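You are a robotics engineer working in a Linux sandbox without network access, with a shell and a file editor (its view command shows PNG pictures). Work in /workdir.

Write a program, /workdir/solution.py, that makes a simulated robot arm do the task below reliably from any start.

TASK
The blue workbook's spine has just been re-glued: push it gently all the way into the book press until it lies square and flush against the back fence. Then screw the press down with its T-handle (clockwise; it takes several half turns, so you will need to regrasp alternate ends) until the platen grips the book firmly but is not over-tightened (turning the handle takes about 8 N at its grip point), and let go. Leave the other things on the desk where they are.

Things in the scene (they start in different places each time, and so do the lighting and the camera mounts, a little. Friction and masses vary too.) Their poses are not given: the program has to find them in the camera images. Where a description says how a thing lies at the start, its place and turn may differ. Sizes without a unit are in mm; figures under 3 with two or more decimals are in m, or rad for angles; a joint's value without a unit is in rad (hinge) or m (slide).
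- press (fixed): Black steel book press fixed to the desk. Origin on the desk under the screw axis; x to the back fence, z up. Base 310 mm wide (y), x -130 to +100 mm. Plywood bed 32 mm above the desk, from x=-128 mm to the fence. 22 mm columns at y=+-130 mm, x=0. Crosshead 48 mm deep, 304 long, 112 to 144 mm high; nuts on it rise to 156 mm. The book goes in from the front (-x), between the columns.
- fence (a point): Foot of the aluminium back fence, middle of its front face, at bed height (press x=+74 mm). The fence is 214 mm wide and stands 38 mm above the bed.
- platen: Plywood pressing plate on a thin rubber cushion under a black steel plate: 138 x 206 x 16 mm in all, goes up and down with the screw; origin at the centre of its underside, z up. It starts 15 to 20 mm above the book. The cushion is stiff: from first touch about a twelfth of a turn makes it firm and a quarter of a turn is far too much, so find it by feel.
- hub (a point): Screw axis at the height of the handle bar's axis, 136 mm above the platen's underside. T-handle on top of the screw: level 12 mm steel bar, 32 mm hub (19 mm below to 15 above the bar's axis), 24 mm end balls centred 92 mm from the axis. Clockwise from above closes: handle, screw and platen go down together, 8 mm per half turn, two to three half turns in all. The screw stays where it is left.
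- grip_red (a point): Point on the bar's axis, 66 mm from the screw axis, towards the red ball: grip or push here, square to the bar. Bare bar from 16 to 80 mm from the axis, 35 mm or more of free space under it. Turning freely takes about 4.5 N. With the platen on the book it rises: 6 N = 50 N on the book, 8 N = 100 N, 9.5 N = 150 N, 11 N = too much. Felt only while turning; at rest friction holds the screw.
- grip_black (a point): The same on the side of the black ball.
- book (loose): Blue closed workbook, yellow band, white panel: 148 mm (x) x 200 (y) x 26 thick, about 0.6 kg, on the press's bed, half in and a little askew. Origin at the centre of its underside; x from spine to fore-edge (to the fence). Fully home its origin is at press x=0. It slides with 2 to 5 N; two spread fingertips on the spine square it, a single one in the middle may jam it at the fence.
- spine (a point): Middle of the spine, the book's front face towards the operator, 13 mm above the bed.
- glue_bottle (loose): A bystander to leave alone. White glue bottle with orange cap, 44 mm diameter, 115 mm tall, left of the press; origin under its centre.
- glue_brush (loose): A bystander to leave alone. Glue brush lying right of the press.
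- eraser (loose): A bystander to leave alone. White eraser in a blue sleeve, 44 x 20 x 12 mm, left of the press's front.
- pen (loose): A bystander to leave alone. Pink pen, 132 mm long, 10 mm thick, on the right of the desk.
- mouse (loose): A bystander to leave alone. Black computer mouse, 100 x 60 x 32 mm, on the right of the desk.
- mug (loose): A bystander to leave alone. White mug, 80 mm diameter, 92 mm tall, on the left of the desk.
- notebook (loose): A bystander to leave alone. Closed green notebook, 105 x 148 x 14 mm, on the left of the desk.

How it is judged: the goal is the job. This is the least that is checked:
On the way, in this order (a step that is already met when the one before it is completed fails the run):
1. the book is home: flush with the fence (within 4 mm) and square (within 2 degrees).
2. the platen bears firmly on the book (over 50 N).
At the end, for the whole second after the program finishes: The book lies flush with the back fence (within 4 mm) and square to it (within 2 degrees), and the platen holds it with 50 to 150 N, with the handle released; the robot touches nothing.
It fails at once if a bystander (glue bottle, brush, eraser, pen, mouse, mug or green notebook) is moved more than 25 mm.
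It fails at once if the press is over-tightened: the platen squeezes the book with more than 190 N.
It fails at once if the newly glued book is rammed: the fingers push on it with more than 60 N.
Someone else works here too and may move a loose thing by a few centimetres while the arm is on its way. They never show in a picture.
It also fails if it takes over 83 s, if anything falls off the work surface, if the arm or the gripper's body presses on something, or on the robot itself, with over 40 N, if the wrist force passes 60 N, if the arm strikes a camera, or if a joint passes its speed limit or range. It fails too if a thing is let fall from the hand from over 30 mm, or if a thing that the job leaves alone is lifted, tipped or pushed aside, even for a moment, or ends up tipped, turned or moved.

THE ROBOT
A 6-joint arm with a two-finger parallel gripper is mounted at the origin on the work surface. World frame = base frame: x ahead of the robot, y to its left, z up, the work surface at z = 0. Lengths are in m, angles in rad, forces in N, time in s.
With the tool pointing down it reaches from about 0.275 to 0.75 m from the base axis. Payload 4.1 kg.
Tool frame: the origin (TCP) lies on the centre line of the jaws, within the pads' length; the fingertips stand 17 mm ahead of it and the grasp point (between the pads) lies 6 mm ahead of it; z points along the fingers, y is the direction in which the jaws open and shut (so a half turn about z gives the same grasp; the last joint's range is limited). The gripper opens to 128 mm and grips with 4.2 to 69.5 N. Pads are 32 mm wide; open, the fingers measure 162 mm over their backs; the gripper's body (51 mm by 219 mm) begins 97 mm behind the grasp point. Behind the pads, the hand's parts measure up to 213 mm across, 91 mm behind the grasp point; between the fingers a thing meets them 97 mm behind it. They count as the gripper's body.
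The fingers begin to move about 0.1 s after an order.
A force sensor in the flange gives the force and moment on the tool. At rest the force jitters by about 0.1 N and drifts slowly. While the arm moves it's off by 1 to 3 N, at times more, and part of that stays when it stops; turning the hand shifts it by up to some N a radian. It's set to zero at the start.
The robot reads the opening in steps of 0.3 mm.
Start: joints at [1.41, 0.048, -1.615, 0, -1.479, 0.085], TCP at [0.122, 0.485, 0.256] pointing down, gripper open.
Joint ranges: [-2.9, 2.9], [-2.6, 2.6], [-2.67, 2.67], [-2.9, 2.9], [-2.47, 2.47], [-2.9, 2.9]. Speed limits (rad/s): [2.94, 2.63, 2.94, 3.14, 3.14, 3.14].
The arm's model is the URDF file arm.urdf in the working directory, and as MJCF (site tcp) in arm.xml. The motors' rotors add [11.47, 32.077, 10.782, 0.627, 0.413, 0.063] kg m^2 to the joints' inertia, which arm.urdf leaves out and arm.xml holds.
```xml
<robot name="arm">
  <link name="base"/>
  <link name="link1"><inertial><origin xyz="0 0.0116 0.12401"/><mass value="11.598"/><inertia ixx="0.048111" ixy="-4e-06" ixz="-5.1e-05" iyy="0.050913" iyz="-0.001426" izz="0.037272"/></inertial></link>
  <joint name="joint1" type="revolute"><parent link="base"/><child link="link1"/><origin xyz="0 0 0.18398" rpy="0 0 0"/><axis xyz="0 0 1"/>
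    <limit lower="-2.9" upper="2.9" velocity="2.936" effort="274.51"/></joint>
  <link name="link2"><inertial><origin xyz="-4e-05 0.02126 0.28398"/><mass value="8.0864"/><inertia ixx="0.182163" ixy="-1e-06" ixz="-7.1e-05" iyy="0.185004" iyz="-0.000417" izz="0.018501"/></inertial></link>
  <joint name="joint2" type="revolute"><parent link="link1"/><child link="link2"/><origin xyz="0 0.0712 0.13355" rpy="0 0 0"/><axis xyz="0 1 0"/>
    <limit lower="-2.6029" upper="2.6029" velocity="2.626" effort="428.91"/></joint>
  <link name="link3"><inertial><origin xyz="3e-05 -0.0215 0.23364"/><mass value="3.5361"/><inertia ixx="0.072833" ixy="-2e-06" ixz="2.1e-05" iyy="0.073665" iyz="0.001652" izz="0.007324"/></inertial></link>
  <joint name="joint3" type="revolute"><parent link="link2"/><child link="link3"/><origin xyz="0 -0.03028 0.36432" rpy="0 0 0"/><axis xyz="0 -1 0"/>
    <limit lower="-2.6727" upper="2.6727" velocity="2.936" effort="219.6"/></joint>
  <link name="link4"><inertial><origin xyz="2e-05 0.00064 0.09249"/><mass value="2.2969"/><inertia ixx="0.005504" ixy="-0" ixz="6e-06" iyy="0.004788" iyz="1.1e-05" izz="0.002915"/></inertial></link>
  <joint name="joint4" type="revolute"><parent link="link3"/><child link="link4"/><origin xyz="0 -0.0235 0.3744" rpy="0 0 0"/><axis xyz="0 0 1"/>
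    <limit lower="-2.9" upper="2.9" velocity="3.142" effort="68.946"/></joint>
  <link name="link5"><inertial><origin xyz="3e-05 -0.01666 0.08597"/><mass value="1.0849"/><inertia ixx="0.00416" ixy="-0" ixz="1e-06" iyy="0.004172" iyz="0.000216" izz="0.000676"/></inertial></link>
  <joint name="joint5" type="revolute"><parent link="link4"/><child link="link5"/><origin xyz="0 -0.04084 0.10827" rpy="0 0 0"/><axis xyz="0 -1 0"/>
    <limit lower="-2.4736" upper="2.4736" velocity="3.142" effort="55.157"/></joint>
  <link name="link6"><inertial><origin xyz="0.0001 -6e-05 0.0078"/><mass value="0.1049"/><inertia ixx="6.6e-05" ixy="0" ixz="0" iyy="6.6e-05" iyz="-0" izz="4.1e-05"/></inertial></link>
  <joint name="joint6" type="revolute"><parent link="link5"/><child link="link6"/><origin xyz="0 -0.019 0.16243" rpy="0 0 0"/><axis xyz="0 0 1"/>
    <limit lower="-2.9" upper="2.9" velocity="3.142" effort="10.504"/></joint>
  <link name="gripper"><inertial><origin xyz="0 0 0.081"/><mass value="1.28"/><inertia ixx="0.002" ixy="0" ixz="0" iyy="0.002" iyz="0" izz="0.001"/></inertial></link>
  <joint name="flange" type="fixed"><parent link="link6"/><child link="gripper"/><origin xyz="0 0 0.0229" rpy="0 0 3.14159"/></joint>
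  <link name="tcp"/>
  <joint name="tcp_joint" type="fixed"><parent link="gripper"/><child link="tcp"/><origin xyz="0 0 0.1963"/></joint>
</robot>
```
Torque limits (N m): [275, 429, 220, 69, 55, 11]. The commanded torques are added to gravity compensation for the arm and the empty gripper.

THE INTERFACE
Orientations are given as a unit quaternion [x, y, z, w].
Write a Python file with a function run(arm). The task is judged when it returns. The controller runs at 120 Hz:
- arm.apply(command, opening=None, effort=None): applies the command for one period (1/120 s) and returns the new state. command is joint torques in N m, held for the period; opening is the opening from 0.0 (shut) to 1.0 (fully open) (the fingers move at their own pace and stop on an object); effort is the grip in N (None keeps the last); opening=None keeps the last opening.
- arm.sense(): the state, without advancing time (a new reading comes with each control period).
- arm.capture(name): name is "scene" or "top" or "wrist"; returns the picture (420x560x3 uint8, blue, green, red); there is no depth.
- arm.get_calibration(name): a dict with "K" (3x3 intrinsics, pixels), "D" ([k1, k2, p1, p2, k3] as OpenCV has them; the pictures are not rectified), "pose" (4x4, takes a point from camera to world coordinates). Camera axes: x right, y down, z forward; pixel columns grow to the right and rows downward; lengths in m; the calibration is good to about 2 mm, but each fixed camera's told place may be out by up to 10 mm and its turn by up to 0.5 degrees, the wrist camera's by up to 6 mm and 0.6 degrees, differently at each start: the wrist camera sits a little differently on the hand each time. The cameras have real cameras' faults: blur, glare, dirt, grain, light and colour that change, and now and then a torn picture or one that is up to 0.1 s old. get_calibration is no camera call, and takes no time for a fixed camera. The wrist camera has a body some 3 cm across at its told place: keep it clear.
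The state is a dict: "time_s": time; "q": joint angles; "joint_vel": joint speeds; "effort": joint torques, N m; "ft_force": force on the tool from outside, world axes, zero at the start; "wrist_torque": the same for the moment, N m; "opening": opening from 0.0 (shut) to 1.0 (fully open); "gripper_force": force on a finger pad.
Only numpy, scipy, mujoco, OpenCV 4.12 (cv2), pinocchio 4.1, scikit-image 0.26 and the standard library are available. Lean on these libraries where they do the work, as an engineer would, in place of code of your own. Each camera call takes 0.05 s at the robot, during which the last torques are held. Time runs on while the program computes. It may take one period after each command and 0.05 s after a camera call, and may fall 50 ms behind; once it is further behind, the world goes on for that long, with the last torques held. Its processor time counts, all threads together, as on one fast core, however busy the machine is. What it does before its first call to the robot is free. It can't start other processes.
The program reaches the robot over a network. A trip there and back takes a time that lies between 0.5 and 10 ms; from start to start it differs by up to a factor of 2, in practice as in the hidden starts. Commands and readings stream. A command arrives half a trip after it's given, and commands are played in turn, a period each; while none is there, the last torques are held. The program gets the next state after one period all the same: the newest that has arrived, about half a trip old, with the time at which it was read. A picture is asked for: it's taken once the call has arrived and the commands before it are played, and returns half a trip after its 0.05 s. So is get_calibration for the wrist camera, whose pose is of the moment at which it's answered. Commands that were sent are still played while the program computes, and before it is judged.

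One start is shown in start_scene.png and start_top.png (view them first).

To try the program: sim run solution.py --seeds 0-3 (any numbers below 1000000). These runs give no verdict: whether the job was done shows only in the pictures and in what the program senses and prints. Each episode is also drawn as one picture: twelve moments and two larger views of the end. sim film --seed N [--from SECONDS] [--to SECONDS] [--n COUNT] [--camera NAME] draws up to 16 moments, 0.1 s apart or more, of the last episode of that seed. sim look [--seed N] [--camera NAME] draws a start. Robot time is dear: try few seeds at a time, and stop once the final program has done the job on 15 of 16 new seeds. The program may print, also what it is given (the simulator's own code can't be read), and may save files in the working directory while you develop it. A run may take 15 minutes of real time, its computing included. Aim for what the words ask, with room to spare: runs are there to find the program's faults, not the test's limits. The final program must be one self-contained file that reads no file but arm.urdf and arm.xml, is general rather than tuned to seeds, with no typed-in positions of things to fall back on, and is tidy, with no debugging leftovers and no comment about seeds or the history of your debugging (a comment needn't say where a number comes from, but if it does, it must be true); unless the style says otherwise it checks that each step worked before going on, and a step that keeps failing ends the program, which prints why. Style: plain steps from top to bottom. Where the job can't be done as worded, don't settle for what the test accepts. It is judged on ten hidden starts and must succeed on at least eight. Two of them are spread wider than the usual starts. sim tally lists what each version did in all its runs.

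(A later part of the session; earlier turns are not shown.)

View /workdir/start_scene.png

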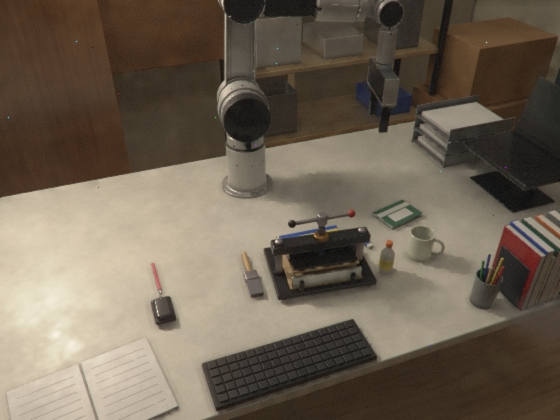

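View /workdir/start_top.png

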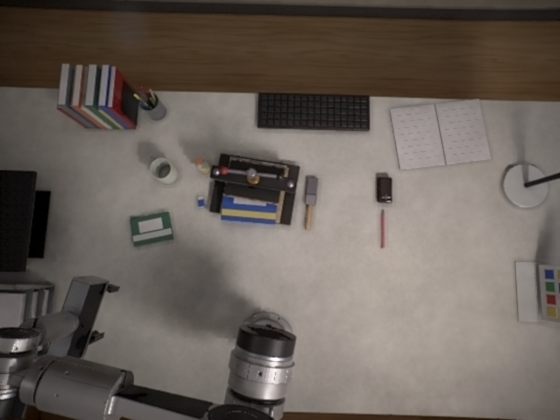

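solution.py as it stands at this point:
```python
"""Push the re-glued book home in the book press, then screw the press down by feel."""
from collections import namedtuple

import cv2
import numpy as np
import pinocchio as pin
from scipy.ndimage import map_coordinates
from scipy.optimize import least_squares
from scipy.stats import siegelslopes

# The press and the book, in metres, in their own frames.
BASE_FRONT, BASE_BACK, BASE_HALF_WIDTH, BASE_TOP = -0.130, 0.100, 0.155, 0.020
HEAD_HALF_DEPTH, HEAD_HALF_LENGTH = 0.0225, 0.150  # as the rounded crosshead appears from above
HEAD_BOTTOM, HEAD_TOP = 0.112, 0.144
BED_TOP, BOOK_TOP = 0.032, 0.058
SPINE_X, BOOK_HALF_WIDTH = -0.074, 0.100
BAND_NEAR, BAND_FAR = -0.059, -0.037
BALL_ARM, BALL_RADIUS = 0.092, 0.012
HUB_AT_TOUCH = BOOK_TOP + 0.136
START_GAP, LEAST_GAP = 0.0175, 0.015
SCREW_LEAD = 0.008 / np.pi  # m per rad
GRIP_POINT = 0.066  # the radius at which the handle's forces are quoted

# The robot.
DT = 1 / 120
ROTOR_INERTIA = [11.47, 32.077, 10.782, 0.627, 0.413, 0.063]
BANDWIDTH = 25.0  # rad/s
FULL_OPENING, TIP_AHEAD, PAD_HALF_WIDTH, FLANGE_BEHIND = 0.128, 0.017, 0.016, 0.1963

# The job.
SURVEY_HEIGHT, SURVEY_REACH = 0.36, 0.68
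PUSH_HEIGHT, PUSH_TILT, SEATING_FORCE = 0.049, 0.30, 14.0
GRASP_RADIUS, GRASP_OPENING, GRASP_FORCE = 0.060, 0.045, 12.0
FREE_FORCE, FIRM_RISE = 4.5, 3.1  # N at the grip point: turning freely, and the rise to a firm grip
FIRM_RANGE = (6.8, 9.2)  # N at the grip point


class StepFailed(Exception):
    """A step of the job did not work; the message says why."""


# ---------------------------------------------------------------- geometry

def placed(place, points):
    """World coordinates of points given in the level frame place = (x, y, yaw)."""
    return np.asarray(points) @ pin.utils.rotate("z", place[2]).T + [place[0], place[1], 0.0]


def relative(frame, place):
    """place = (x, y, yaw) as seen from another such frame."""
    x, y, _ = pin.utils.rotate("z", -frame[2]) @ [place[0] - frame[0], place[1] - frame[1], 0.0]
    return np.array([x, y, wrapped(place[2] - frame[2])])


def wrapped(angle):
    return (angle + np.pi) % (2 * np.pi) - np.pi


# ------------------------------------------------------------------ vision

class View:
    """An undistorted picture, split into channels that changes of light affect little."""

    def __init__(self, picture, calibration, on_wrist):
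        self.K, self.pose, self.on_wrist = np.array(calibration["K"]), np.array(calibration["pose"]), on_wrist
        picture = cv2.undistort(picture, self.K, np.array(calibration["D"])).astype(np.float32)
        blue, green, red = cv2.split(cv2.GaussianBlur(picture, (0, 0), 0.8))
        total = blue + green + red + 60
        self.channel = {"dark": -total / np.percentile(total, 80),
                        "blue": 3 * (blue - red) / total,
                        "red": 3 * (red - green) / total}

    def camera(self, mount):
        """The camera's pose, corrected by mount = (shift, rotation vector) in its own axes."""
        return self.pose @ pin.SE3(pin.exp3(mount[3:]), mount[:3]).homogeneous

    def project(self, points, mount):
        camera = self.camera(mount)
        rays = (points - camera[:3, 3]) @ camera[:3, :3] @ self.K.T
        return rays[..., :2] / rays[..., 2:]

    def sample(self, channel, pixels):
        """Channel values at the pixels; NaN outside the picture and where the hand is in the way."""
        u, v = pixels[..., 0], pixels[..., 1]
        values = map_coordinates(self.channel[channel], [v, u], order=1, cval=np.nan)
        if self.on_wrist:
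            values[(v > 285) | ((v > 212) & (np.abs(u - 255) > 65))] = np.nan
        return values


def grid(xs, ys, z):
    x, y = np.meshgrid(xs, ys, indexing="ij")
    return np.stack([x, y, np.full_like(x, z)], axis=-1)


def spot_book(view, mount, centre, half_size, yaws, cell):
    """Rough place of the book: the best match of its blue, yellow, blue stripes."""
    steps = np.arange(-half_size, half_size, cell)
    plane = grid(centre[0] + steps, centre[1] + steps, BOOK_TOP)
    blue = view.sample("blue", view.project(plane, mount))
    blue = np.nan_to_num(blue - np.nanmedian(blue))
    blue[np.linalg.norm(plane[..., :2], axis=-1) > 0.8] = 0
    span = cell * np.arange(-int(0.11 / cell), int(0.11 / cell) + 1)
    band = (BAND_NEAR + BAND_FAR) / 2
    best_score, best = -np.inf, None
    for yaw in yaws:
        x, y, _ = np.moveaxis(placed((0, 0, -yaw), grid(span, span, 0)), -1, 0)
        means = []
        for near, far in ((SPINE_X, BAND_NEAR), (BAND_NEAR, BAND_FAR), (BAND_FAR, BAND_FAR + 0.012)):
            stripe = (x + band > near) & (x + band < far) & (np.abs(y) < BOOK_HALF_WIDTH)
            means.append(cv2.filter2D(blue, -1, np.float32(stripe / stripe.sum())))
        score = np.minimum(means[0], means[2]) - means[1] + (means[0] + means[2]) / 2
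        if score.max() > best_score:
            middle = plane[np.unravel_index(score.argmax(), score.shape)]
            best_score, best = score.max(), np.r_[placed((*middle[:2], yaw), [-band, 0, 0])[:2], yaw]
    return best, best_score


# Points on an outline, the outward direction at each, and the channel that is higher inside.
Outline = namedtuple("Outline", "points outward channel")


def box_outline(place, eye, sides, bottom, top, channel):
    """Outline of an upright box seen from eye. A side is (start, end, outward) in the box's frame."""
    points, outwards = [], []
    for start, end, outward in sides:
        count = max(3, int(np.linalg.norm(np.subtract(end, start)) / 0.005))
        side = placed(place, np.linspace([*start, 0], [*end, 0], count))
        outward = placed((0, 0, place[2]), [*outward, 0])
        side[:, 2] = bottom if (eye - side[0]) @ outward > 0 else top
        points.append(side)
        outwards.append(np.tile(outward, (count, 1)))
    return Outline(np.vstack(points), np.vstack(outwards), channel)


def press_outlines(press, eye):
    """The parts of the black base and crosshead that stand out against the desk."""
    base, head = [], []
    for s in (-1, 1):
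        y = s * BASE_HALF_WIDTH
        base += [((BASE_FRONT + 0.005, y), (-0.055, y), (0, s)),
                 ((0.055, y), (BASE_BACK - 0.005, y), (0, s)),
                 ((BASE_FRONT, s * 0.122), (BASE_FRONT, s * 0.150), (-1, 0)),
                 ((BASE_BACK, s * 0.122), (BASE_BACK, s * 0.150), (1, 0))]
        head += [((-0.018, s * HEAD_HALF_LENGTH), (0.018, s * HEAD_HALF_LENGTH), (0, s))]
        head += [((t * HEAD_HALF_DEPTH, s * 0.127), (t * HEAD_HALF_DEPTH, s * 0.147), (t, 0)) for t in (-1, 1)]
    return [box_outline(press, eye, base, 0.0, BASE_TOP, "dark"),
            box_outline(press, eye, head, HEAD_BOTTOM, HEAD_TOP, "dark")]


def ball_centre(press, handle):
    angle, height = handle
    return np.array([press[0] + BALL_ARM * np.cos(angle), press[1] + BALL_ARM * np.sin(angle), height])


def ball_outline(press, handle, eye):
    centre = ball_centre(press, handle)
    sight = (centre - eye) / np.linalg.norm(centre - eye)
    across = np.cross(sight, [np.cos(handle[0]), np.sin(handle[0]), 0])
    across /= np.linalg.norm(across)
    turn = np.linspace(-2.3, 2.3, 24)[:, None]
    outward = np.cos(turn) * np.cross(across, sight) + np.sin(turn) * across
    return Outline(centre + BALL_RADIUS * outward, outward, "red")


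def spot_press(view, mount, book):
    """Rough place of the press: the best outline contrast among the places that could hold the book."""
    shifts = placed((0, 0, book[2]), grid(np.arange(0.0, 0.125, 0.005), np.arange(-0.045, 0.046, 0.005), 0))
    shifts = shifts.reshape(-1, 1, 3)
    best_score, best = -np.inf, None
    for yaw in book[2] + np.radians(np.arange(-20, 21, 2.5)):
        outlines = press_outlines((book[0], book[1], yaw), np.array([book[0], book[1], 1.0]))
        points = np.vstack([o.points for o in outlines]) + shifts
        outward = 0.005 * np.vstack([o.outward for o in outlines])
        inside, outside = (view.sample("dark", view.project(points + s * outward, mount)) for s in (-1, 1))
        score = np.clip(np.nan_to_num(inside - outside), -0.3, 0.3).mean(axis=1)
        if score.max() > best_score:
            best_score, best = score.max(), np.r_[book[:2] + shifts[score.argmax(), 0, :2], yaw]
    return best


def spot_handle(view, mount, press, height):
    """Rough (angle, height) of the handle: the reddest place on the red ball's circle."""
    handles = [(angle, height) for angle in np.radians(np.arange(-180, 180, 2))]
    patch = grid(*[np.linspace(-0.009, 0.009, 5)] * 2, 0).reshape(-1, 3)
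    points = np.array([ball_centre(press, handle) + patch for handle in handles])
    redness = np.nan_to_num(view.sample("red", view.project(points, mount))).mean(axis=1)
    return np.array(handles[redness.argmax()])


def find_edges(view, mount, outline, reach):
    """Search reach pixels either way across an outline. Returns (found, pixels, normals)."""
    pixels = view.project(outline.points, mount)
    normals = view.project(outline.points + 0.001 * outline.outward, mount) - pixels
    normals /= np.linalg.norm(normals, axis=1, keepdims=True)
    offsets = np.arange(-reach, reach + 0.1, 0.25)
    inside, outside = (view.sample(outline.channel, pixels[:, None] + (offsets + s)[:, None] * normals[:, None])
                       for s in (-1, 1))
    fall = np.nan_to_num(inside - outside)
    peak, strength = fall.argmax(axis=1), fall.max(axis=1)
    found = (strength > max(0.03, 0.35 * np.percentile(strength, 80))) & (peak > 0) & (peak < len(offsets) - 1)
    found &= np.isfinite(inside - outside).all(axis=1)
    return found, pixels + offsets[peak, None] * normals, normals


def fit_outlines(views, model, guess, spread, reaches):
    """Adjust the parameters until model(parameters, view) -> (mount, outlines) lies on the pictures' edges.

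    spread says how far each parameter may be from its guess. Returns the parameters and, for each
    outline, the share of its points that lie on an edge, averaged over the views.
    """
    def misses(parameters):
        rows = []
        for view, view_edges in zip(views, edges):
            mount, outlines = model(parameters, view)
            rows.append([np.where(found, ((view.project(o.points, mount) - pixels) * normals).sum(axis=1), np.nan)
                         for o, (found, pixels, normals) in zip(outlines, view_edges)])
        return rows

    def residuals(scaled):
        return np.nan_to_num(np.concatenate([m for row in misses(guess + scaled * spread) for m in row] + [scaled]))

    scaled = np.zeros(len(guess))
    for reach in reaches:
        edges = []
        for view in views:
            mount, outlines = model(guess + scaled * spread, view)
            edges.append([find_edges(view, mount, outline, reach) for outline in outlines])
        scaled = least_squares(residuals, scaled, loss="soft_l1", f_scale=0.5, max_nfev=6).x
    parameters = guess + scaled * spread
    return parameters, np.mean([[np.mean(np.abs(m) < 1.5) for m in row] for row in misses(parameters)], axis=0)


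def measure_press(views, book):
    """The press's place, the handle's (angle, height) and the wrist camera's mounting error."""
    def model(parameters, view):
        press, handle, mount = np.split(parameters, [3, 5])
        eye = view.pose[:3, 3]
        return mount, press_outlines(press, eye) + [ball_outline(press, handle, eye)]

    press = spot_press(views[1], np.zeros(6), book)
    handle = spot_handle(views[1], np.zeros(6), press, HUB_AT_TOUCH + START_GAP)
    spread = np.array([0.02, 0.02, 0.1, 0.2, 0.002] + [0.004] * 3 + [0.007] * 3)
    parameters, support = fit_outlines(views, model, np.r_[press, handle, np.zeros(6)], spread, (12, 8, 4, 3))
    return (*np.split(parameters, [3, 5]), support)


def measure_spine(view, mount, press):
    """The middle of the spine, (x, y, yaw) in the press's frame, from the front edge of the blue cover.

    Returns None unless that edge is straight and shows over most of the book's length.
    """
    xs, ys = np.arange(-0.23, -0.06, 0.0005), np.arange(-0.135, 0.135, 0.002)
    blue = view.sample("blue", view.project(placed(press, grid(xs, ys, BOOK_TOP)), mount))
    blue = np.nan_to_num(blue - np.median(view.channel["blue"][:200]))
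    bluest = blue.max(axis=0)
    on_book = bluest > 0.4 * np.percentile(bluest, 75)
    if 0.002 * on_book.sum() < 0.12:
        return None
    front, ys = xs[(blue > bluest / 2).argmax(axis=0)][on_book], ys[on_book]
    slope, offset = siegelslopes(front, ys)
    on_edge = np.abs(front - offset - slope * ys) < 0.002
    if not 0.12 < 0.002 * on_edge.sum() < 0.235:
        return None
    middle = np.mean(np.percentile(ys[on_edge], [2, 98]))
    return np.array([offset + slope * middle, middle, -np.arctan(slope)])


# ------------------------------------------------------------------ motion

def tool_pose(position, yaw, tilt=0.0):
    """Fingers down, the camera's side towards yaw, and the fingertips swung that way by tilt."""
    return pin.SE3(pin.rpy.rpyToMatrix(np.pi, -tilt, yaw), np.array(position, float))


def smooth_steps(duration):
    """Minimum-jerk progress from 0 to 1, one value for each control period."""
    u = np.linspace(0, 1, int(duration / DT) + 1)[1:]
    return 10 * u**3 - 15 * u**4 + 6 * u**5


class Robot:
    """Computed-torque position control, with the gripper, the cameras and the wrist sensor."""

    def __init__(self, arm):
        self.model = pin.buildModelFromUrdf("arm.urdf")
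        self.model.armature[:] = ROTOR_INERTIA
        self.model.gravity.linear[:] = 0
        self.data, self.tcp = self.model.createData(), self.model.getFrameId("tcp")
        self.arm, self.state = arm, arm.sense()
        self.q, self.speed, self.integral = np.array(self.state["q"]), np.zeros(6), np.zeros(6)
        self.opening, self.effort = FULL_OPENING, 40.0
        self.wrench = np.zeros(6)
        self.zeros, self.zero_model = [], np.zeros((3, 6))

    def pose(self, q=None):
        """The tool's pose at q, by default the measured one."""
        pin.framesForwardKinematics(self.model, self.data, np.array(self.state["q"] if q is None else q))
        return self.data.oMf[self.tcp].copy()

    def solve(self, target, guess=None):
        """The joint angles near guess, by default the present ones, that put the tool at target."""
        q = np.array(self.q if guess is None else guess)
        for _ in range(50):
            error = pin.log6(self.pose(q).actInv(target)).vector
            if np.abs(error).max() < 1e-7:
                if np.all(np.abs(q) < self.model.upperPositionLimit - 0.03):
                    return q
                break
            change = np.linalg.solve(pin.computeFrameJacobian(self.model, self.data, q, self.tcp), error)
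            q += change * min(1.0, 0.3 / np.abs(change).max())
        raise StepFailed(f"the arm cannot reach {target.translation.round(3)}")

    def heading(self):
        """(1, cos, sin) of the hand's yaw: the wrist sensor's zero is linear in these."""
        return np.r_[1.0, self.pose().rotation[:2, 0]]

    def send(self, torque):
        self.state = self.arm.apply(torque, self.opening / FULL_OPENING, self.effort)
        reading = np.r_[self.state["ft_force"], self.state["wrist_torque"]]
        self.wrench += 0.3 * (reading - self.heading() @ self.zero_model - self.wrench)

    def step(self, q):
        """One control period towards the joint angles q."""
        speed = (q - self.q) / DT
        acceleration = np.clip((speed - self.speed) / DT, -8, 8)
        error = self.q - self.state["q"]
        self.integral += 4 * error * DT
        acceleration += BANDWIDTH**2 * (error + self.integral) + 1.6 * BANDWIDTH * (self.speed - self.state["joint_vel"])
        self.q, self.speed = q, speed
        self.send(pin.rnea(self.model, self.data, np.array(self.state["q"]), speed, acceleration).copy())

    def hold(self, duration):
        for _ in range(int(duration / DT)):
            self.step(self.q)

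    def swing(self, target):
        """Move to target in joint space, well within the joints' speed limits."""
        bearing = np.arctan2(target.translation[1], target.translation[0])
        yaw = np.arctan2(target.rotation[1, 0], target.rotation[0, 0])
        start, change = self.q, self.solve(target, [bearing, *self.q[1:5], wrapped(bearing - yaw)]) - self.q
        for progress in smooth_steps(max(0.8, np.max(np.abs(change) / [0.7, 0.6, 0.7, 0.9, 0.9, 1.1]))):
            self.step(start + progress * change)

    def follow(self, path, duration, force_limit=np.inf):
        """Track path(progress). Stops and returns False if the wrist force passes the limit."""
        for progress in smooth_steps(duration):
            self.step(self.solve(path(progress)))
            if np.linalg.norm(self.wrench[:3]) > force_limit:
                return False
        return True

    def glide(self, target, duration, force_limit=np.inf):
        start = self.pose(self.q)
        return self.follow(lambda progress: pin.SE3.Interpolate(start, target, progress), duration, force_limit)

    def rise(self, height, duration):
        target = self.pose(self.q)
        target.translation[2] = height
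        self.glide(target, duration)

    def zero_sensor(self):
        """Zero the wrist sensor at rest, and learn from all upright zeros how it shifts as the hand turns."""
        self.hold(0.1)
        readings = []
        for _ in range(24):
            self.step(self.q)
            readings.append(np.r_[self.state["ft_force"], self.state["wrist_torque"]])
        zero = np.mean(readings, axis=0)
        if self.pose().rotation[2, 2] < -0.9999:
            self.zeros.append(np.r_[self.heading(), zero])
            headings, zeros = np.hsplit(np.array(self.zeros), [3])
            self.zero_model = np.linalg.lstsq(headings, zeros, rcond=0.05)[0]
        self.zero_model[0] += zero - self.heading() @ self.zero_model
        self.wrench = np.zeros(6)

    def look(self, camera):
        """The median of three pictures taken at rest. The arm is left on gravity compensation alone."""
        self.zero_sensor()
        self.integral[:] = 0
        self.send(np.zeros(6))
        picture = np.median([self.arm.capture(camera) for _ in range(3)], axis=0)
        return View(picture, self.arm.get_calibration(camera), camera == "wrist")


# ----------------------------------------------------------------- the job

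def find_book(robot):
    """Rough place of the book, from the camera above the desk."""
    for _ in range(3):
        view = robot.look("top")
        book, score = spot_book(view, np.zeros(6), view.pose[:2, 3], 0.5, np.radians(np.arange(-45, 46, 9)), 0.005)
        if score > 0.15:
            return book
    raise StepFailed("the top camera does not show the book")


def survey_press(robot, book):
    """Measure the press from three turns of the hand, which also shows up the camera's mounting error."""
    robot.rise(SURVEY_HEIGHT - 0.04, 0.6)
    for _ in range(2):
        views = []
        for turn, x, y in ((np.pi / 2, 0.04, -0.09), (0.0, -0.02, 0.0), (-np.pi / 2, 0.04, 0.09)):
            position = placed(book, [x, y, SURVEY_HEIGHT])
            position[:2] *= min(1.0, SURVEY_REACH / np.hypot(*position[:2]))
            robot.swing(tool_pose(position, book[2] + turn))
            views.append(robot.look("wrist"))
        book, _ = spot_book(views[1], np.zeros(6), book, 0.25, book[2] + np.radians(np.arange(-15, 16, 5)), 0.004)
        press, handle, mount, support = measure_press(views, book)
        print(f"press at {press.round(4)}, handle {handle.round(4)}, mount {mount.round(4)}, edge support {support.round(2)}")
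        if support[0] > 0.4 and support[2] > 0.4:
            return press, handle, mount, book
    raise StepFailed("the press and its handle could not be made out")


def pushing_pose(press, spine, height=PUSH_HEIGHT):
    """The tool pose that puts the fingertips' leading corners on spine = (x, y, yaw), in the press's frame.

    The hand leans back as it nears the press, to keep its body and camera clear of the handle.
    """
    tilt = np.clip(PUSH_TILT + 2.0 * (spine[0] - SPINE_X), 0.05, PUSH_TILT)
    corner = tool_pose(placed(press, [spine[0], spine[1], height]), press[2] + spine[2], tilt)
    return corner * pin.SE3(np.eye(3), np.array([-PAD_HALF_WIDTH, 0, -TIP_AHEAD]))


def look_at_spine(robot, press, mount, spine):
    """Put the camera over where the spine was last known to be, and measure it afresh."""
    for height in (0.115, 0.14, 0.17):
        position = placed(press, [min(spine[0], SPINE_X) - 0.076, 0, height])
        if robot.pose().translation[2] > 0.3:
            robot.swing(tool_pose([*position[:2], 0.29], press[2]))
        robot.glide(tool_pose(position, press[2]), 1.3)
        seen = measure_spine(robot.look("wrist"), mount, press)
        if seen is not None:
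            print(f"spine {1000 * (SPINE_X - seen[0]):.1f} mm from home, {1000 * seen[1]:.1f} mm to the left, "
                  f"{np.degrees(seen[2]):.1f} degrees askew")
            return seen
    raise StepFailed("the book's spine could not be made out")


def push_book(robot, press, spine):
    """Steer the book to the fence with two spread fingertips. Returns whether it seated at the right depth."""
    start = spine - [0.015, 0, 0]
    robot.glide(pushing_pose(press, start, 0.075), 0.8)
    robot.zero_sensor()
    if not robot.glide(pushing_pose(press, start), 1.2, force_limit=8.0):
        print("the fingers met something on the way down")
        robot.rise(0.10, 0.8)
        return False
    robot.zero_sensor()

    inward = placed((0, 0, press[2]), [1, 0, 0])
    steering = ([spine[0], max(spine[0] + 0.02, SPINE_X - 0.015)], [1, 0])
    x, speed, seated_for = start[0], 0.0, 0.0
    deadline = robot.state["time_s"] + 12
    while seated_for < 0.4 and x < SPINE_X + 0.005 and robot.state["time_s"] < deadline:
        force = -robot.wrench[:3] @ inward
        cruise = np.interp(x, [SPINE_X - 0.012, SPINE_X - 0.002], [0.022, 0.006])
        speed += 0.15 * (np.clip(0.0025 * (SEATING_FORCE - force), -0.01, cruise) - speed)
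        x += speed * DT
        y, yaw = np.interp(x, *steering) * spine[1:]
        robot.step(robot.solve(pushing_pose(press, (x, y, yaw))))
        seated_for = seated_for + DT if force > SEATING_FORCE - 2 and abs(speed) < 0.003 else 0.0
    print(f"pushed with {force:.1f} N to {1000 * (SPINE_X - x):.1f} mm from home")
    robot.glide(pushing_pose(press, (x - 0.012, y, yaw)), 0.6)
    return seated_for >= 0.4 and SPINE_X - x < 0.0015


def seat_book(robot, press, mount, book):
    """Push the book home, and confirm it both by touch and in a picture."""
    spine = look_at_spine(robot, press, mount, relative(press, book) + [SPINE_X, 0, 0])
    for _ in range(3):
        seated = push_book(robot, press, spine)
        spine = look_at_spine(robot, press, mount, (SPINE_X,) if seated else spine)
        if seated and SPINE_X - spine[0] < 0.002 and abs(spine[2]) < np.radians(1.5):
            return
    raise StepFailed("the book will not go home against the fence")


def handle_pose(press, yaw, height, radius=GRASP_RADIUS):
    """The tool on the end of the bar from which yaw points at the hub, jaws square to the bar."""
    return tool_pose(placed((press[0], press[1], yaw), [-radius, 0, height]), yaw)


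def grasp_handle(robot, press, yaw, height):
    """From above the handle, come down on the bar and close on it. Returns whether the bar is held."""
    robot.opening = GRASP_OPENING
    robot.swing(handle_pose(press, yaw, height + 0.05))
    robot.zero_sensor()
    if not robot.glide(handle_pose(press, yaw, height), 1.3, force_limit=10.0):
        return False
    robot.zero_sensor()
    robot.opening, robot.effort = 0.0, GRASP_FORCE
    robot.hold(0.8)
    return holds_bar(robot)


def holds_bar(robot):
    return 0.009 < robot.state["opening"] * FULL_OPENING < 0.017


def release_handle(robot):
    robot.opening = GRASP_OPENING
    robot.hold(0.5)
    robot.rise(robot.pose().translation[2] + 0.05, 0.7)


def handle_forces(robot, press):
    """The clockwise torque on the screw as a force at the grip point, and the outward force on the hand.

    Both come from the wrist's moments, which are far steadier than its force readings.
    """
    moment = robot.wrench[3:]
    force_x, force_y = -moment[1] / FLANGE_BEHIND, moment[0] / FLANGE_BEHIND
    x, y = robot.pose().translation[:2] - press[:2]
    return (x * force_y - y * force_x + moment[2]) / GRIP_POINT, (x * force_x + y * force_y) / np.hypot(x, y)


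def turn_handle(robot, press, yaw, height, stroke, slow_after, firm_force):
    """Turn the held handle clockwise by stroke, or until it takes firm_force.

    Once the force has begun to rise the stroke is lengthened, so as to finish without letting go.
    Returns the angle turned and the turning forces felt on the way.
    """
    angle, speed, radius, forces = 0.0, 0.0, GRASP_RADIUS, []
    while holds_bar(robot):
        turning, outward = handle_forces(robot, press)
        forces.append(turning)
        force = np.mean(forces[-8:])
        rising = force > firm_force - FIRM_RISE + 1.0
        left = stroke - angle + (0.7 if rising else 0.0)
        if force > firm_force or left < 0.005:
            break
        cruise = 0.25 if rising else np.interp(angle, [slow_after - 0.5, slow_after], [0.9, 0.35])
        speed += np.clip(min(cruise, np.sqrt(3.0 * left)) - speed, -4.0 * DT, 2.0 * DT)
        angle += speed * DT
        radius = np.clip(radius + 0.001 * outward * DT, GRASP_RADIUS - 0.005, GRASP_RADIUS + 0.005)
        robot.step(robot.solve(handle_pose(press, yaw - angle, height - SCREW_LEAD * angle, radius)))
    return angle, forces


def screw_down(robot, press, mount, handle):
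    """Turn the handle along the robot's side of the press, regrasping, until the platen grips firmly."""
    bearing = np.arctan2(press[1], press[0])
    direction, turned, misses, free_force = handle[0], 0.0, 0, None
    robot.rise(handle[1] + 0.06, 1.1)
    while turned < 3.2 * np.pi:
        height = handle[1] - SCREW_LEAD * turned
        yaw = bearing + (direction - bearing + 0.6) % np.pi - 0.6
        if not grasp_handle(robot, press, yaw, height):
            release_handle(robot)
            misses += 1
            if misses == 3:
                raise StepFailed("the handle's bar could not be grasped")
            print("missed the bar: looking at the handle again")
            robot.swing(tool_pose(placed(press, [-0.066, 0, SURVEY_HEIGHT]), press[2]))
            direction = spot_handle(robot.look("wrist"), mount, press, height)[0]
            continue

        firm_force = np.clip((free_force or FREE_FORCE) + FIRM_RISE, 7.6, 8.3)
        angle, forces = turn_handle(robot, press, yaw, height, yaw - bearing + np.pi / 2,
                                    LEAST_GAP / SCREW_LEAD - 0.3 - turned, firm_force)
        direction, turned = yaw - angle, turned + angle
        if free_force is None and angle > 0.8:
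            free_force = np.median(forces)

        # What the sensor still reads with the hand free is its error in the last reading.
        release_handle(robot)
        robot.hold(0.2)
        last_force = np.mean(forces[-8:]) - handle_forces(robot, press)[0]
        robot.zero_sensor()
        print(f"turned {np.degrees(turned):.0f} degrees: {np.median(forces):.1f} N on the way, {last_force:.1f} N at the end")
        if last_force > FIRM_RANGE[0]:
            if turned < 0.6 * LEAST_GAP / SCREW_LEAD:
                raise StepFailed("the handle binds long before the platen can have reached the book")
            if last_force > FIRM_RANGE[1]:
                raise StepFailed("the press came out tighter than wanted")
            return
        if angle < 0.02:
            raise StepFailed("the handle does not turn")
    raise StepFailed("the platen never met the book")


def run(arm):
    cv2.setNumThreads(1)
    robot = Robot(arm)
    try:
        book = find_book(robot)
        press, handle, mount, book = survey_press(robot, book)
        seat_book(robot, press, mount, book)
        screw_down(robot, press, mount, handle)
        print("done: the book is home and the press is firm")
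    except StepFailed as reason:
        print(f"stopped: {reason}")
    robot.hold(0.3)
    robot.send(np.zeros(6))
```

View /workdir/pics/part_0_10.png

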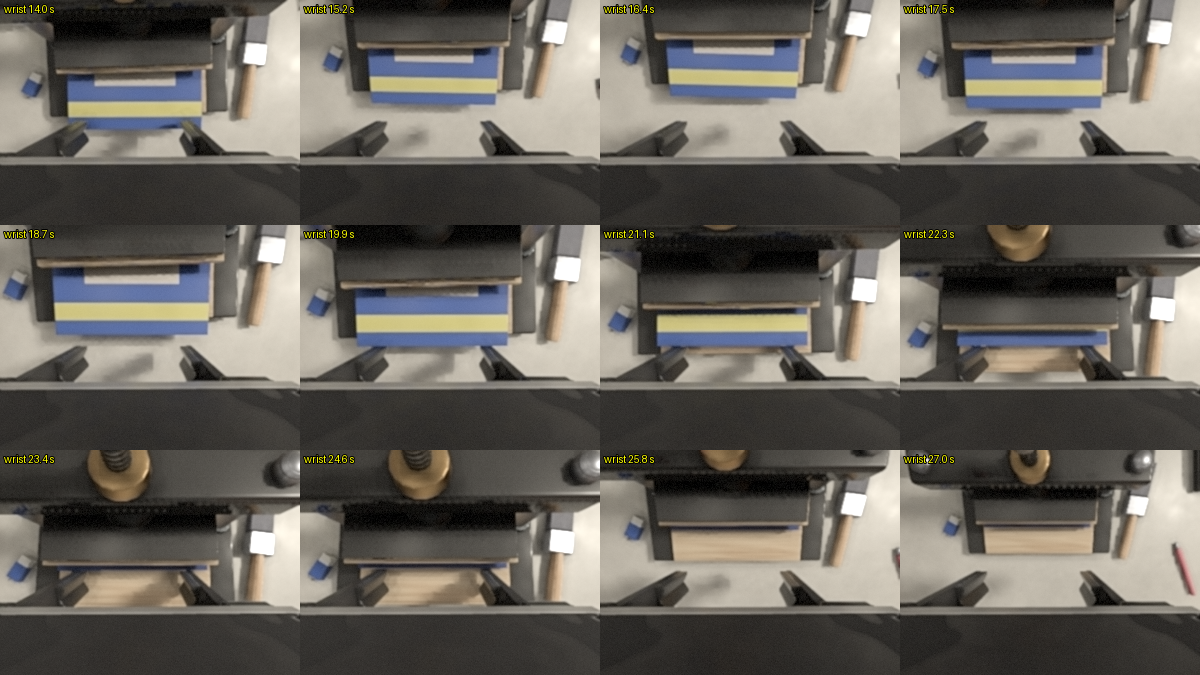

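```bash
cd /workdir; python3 - <<'E'
s=open('solution.py').read()
def rep(a,b,n=1):
    global s
    assert s.count(a)==n,a
    s=s.replace(a,b)
def between(a,b,new):
    global s
    i=s.index(a);j=s.index(b,i);s=s[:i]+new+s[j:]
rep("BED_TOP, BOOK_TOP = 0.032, 0.058\nSPINE_X, BOOK_HALF_WIDTH = -0.074, 0.100\nBAND_NEAR, BAND_FAR = -0.059, -0.037\n",
    "SPINE_X, BOOK_HALF_WIDTH, BOOK_TOP = -0.074, 0.100, 0.058\nBAND_NEAR, BAND_FAR = -0.059, -0.037  # the yellow band on the cover\n")
rep("START_GAP, LEAST_GAP = 0.0175, 0.015\n","START_GAP, LEAST_GAP = 0.0175, 0.015  # between platen and book\n")
rep("FREE_FORCE, FIRM_RISE = 4.5, 3.1  # N at the grip point: turning freely, and the rise to a firm grip\nFIRM_RANGE = (6.8, 9.2)  # N at the grip point",
    "FIRM_FORCE, FIRM_RISE = 8.0, 3.1  # N at the grip point: a firm grip, and its rise over free turning\nFIRM_RANGE = (6.8, 9.2)  # N at the grip point: what is accepted as firm")
rep("bottom, top, channel):\n    \"\"\"Outline of an upright box","bottom, top):\n    \"\"\"Outline of a dark upright box")
rep("np.vstack(outwards), channel)",'np.vstack(outwards), "dark")')
rep('''[box_outline(press, eye, base, 0.0, BASE_TOP, "dark"),
            box_outline(press, eye, head, HEAD_BOTTOM, HEAD_TOP, "dark")]''','''[box_outline(press, eye, base, 0.0, BASE_TOP), box_outline(press, eye, head, HEAD_BOTTOM, HEAD_TOP)]''')
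between("    def follow","    def rise",'''    def glide(self, target, duration, force_limit=np.inf):
        """Move the tool directly to target. Stops and returns False if the wrist force passes the limit."""
        start = self.pose(self.q)
        for progress in smooth_steps(duration):
            self.step(self.solve(pin.SE3.Interpolate(start, target, progress)))
            if np.linalg.norm(self.wrench[:3]) > force_limit:
                return False
        return True

''')
rep("""        error = self.q - self.state["q"]
""","""        error, speed_error = self.q - self.state["q"], self.speed - self.state["joint_vel"]
""")
rep("""1.6 * BANDWIDTH * (self.speed - self.state["joint_vel"])""","1.6 * BANDWIDTH * speed_error")
rep("""        print(f"press at {press.round(4)}, handle {handle.round(4)}, mount {mount.round(4)}, edge support {support.round(2)}")
        if support[0] > 0.4 and support[2] > 0.4:
""","""        base_seen, _, ball_seen = support
        if base_seen > 0.4 and ball_seen > 0.4:
            print(f"press at {press[:2].round(3)} m, turned {np.degrees(press[2]):.1f} degrees")
""")
between("def look_at_spine","def push_book",'''def look_at_spine(robot, press, mount, last_x):
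    """Put the camera over where the spine was last known to be and measure it afresh, or return None."""
    for height in (0.115, 0.14, 0.17):
        position = placed(press, [min(last_x, SPINE_X) - 0.076, 0, height])
        if robot.pose().translation[2] > 0.3:
            robot.swing(tool_pose([*position[:2], 0.29], press[2]))
        robot.glide(tool_pose(position, press[2]), 1.3)
        spine = measure_spine(robot.look("wrist"), mount, press)
        if spine is not None:
            print(f"spine seen {1000 * (SPINE_X - spine[0]):.1f} mm from home, "
                  f"{np.degrees(spine[2]):.1f} degrees askew")
            return spine
    return None


''')
between("def seat_book","def handle_pose",'''def seat_book(robot, press, mount, book):
    """Push the book home, and confirm it by touch and, where the spine shows, in a picture."""
    spine = look_at_spine(robot, press, mount, relative(press, book)[0] + SPINE_X)
    for _ in range(3):
        if spine is None:
            raise StepFailed("the book's spine could not be made out")
        seated = push_book(robot, press, spine)
        spine = look_at_spine(robot, press, mount, SPINE_X if seated else spine[0])
        if seated and spine is None:
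            print("the spine is lost in the platen's shade: the book is home by touch alone")
            return
        if seated and SPINE_X - spine[0] < 0.002 and abs(spine[2]) < np.radians(1.5):
            return
    raise StepFailed("the book will not go home against the fence")


''')
rep("direction, turned, misses, free_force = handle[0], 0.0, 0, None","direction, turned, misses, firm_force = handle[0], 0.0, 0, FIRM_FORCE")
rep("        firm_force = np.clip((free_force or FREE_FORCE) + FIRM_RISE, 7.6, 8.3)\n","")
rep("""        angle, forces = turn_handle(robot, press, yaw, height, yaw - bearing + np.pi / 2,
                                    LEAST_GAP / SCREW_LEAD - 0.3 - turned, firm_force)
        direction, turned = yaw - angle, turned + angle
        if free_force is None and angle > 0.8:
            free_force = np.median(forces)
""","""        stroke, slow_after = yaw - bearing + np.pi / 2, LEAST_GAP / SCREW_LEAD - 0.3 - turned
        angle, forces = turn_handle(robot, press, yaw, height, stroke, slow_after, firm_force)
        if turned == 0.0:  # The first stroke ends well above the book, so it shows this screw's own friction.
            firm_force = np.clip(np.median(forces) + FIRM_RISE, FIRM_FORCE - 0.4, FIRM_FORCE + 0.3)
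        direction, turned = yaw - angle, turned + angle
""")
rep("""degrees: {np.median(forces):.1f} N on the way, {last_force:.1f} N at the end")""","""degrees in all, ending at {last_force:.1f} N")""")
rep("""        yaw = bearing + (direction""","""        # Of the bar's two ends, take the one from which a clockwise stroke fits the last joint's range.
        yaw = bearing + (direction""")
rep("""    inward = placed(""","""    # Slide in, straightening the book on the way, until the fence bears the seating force.
    inward = placed(""")
rep("""    Once the force has begun""","""    It slows down beyond the angle slow_after, where the platen may meet the book.
    Once the force has begun""")
open('solution.py','w').write(s)
E
awk 'length>120' solution.py; sim run solution.py --seeds 100-107
```

```text
seed 100: ran (54.4 s, 0.71 s of it while the program computed)
  peaks (forces smoothed over 0.04 s; joint_speed as a share of its limit): {'wrist_N': 16.16, 'joint_speed': 0.66}
  printed:
    press at [0.624 0.109] m, turned -14.8 degrees
    spine seen 62.1 mm from home, 3.6 degrees askew
    pushed with 13.4 N to -1.3 mm from home
    spine seen -1.5 mm from home, -0.0 degrees askew
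    turned 117 degrees in all, ending at 4.7 N
    turned 297 degrees in all, ending at 4.7 N
    turned 378 degrees in all, ending at 8.1 N
    done: the book is home and the press is firm
seed 101: ran (58.37 s, 0.92 s of it while the program computed)
  peaks (forces smoothed over 0.04 s; joint_speed as a share of its limit): {'wrist_N': 17.25, 'joint_speed': 0.66}
  printed:
    press at [ 0.53  -0.129] m, turned 3.0 degrees
    spine seen 50.6 mm from home, 9.6 degrees askew
    pushed with 13.0 N to -1.5 mm from home
    spine seen -1.5 mm from home, -0.0 degrees askew
    turned 213 degrees in all, ending at 4.5 N
    turned 393 degrees in all, ending at 4.4 N
    turned 434 degrees in all, ending at 8.1 N
    done: the book is home and the press is firm
seed 102: ran (56.91 s, 1.22 s of it while the program computed)
  peaks (forces smoothed over 0.04 s; joint_speed as a share of its limit): {'wrist_N': 17.07, 'joint_speed': 0.66}
  printed:
    press at [ 0.631 -0.033] m, turned -6.5 degrees
    spine seen 65.0 mm from home, 10.0 degrees askew
    pushed with 14.6 N to -2.1 mm from home
    spine seen -1.5 mm from home, -0.0 degrees askew
    turned 161 degrees in all, ending at 4.6 N
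    turned 341 degrees in all, ending at 4.6 N
    turned 402 degrees in all, ending at 8.1 N
    done: the book is home and the press is firm
seed 103: ran (56.49 s, 0.77 s of it while the program computed)
  peaks (forces smoothed over 0.04 s; joint_speed as a share of its limit): {'wrist_N': 15.91, 'joint_speed': 0.66}
  printed:
    press at [ 0.523 -0.15 ] m, turned 11.5 degrees
    spine seen 75.8 mm from home, 4.3 degrees askew
    pushed with 13.1 N to -1.3 mm from home
    spine seen -1.5 mm from home, -0.0 degrees askew
    turned 179 degrees in all, ending at 4.6 N
    turned 359 degrees in all, ending at 4.7 N
    turned 388 degrees in all, ending at 8.1 N
    done: the book is home and the press is firm
seed 104: ran (57.75 s, 0.88 s of it while the program computed)
  peaks (forces smoothed over 0.04 s; joint_speed as a share of its limit): {'wrist_N': 15.88, 'joint_speed': 0.66}
  printed:
    press at [ 0.599 -0.007] m, turned -12.1 degrees
    spine seen 57.2 mm from home, 2.9 degrees askew
    pushed with 13.5 N to -1.5 mm from home
    spine seen -2.0 mm from home, -0.0 degrees askew
    turned 178 degrees in all, ending at 4.9 N
    turned 358 degrees in all, ending at 4.8 N
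    turned 427 degrees in all, ending at 8.2 N
    done: the book is home and the press is firm
seed 105: ran (58.39 s, 0.88 s of it while the program computed)
  peaks (forces smoothed over 0.04 s; joint_speed as a share of its limit): {'wrist_N': 15.71, 'joint_speed': 0.66}
  printed:
    press at [0.571 0.026] m, turned 0.6 degrees
    spine seen 73.6 mm from home, 2.2 degrees askew
    pushed with 13.3 N to -1.4 mm from home
    spine seen -1.0 mm from home, 0.0 degrees askew
    turned 186 degrees in all, ending at 4.6 N
    turned 366 degrees in all, ending at 4.4 N
    turned 424 degrees in all, ending at 7.9 N
    done: the book is home and the press is firm
seed 106: ran (56.1 s, 1.18 s of it while the program computed)
  peaks (forces smoothed over 0.04 s; joint_speed as a share of its limit): {'wrist_N': 16.94, 'joint_speed': 0.67}
  printed:
    press at [ 0.623 -0.063] m, turned -1.3 degrees
    spine seen 74.8 mm from home, -3.9 degrees askew
    pushed with 13.7 N to -1.9 mm from home
    spine seen -1.5 mm from home, -0.4 degrees askew
    turned 147 degrees in all, ending at 4.6 N
    turned 327 degrees in all, ending at 4.8 N
    turned 379 degrees in all, ending at 8.4 N
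    done: the book is home and the press is firm
seed 107: ran (58.58 s, 0.98 s of it while the program computed)
  peaks (forces smoothed over 0.04 s; joint_speed as a share of its limit): {'wrist_N': 16.01, 'joint_speed': 0.66}
  printed:
    press at [ 0.578 -0.066] m, turned 7.5 degrees
    spine seen 77.1 mm from home, -6.9 degrees askew
    pushed with 13.1 N to -2.0 mm from home
    spine seen -2.0 mm from home, -0.0 degrees askew
    turned 194 degrees in all, ending at 5.1 N
    turned 374 degrees in all, ending at 4.6 N
    turned 414 degrees in all, ending at 8.6 N
    done: the book is home and the press is firm
seed 100 drawn, picture: /workdir/pics/film_40_100.png
seed 101 drawn, picture: /workdir/pics/film_40_101.png
seed 102 drawn, picture: /workdir/pics/film_40_102.png
seed 103 drawn, picture: /workdir/pics/film_40_103.png
seed 104 drawn, picture: /workdir/pics/film_40_104.png
seed 105 drawn, picture: /workdir/pics/film_40_105.png
seed 106 drawn, picture: /workdir/pics/film_40_106.png
seed 107 drawn, picture: /workdir/pics/film_40_107.png
8 run
```

```bash
cd /workdir; sim run solution.py --seeds 108-115 | grep -v drawn; sim tally | tail -4; python3 - <<'E'
import cv2,glob,numpy as np
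ims=[]
for s in range(100,116):
    im=cv2.imread(glob.glob(f'pics/film_*_{s}.png')[0])[675:1010,40:540].copy();cv2.putText(im,str(s),(5,40),0,1,(0,0,255),2);ims.append(im)
cv2.imwrite('dev/a.png',np.vstack([np.hstack(ims[i:i+4]) for i in range(0,16,4)]))
E
```

View /workdir/dev/a.png

```text
seed 108: ran (58.94 s, 0.55 s of it while the program computed)
  peaks (forces smoothed over 0.04 s; joint_speed as a share of its limit): {'wrist_N': 17.32, 'joint_speed': 0.66}
  printed:
    press at [0.611 0.051] m, turned -5.2 degrees
    spine seen 76.9 mm from home, -1.0 degrees askew
    pushed with 13.0 N to -1.1 mm from home
    spine seen -1.0 mm from home, -0.0 degrees askew
    turned 191 degrees in all, ending at 4.9 N
    turned 371 degrees in all, ending at 4.9 N
    turned 438 degrees in all, ending at 8.5 N
    done: the book is home and the press is firm
seed 109: ran (57.32 s, 1.48 s of it while the program computed)
  peaks (forces smoothed over 0.04 s; joint_speed as a share of its limit): {'wrist_N': 16.51, 'joint_speed': 0.66}
  printed:
    press at [0.594 0.162] m, turned -5.9 degrees
    spine seen 73.0 mm from home, 0.8 degrees askew
    pushed with 13.1 N to -0.6 mm from home
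    spine seen -1.0 mm from home, -0.3 degrees askew
    turned 151 degrees in all, ending at 4.6 N
    turned 330 degrees in all, ending at 4.5 N
    turned 410 degrees in all, ending at 8.2 N
    done: the book is home and the press is firm
seed 110: ran (58.03 s, 0.68 s of it while the program computed)
  peaks (forces smoothed over 0.04 s; joint_speed as a share of its limit): {'wrist_N': 15.96, 'joint_speed': 0.66}
  printed:
    press at [0.579 0.1  ] m, turned -0.1 degrees
    spine seen 53.2 mm from home, -8.0 degrees askew
    pushed with 13.4 N to -1.4 mm from home
    spine seen -1.0 mm from home, -0.0 degrees askew
    turned 191 degrees in all, ending at 4.7 N
    turned 371 degrees in all, ending at 4.7 N
    turned 438 degrees in all, ending at 8.0 N
    done: the book is home and the press is firm
seed 111: ran (56.73 s, 0.76 s of it while the program computed)
  peaks (forces smoothed over 0.04 s; joint_speed as a share of its limit): {'wrist_N': 16.87, 'joint_speed': 0.66}
  printed:
    press at [ 0.606 -0.06 ] m, turned 5.4 degrees
    spine seen 76.3 mm from home, -5.3 degrees askew
    pushed with 13.7 N to -1.9 mm from home
    spine seen -1.5 mm from home, -0.0 degrees askew
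    turned 169 degrees in all, ending at 4.6 N
    turned 349 degrees in all, ending at 4.7 N
    turned 393 degrees in all, ending at 8.3 N
    done: the book is home and the press is firm
seed 112: ran (59.7 s, 1.33 s of it while the program computed)
  peaks (forces smoothed over 0.04 s; joint_speed as a share of its limit): {'wrist_N': 16.0, 'joint_speed': 0.66}
  printed:
    press at [0.599 0.126] m, turned -15.2 degrees
    spine seen 64.8 mm from home, -3.8 degrees askew
    pushed with 13.1 N to -1.3 mm from home
    spine seen -2.0 mm from home, -0.0 degrees askew
    turned 187 degrees in all, ending at 4.8 N
    turned 367 degrees in all, ending at 5.0 N
    turned 451 degrees in all, ending at 8.5 N
    done: the book is home and the press is firm
seed 113: ran (57.07 s, 0.87 s of it while the program computed)
  peaks (forces smoothed over 0.04 s; joint_speed as a share of its limit): {'wrist_N': 17.05, 'joint_speed': 0.66}
  printed:
    press at [ 0.602 -0.055] m, turned 3.4 degrees
    spine seen 48.4 mm from home, -9.2 degrees askew
    pushed with 13.3 N to -1.6 mm from home
    spine seen -1.5 mm from home, -0.0 degrees askew
    turned 192 degrees in all, ending at 5.0 N
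    turned 372 degrees in all, ending at 5.1 N
    turned 418 degrees in all, ending at 8.6 N
    done: the book is home and the press is firm
seed 114: ran (56.77 s, 0.91 s of it while the program computed)
  peaks (forces smoothed over 0.04 s; joint_speed as a share of its limit): {'wrist_N': 16.31, 'joint_speed': 0.66}
  printed:
    press at [ 0.591 -0.028] m, turned 6.6 degrees
    spine seen 59.1 mm from home, 7.7 degrees askew
    pushed with 13.4 N to -1.6 mm from home
    spine seen -0.5 mm from home, -0.0 degrees askew
    turned 181 degrees in all, ending at 4.7 N
    turned 361 degrees in all, ending at 4.7 N
    turned 410 degrees in all, ending at 8.2 N
    done: the book is home and the press is firm
seed 115: ran (60.97 s, 0.84 s of it while the program computed)
  peaks (forces smoothed over 0.04 s; joint_speed as a share of its limit): {'wrist_N': 16.56, 'joint_speed': 0.66}
  printed:
    press at [ 0.594 -0.033] m, turned 10.1 degrees
    spine seen 75.5 mm from home, -5.7 degrees askew
    pushed with 14.2 N to -1.8 mm from home
    spine seen -0.5 mm from home, -0.0 degrees askew
    turned 233 degrees in all, ending at 4.6 N
    turned 413 degrees in all, ending at 4.4 N
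    turned 457 degrees in all, ending at 8.2 N
    done: the book is home and the press is firm
8 run
version 5, dev/logged.py: 4 runs, on seeds 0-3; peak wrist force 18 N, highest fall 0 mm, largest shift of a thing to be left alone 0 mm
version 6, dev/logged.py: 6 runs, on seeds 4-9; peak wrist force 18 N, highest fall 0 mm, largest shift of a thing to be left alone 0 mm
version 7, dev/faults.py: 2 runs, on seeds 10-11; peak wrist force 32 N, highest fall 0 mm, largest shift of a thing to be left alone 0 mm
version 8, solution.py as it stands: 16 runs, on seeds 100-115; peak wrist force 17 N, highest fall 0 mm, largest shift of a thing to be left alone 0 mm
```

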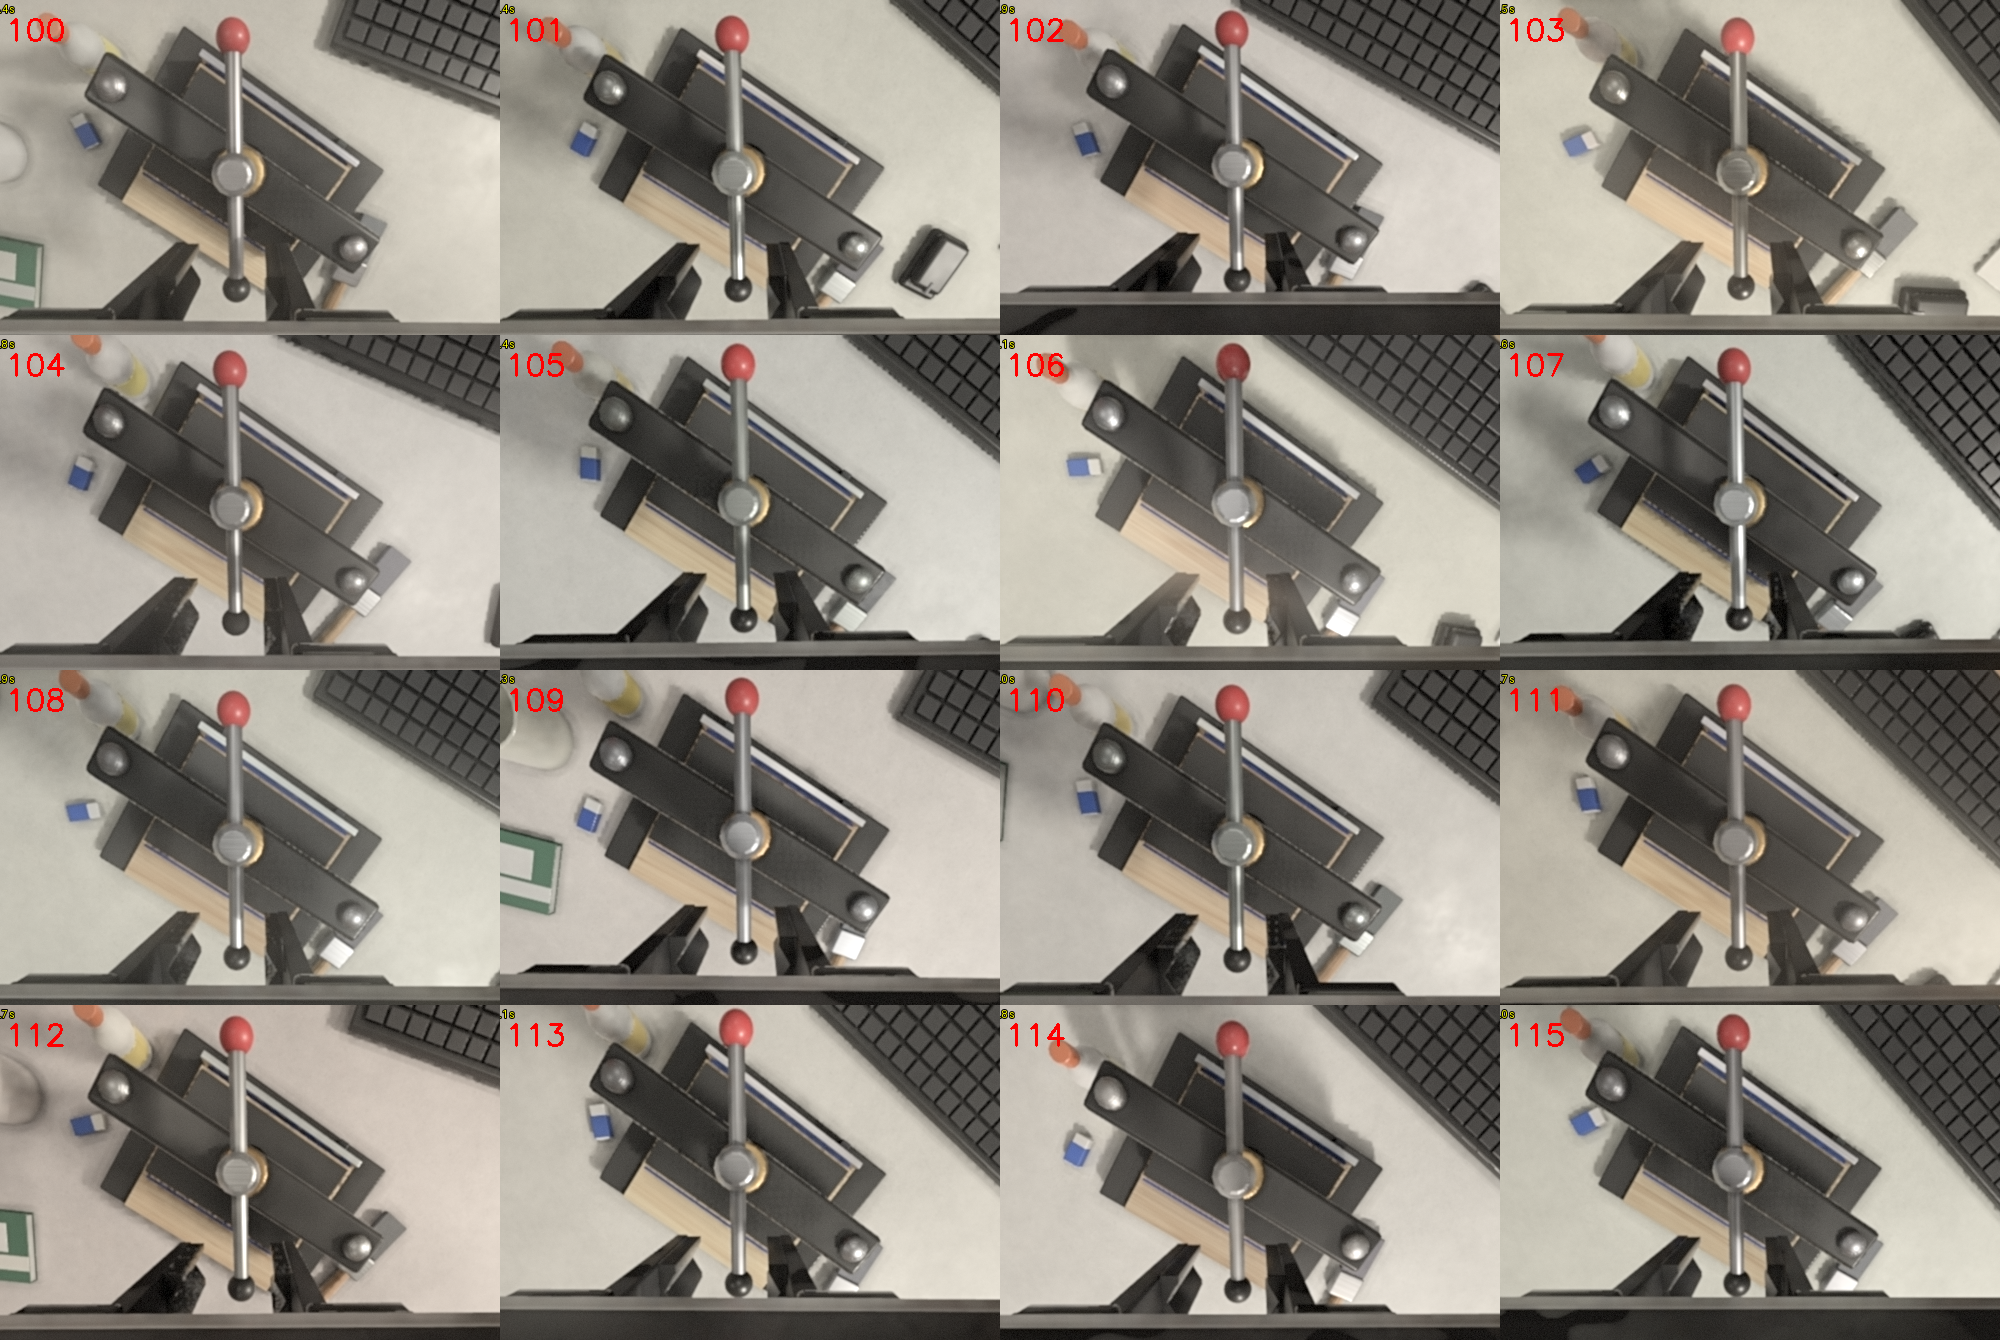

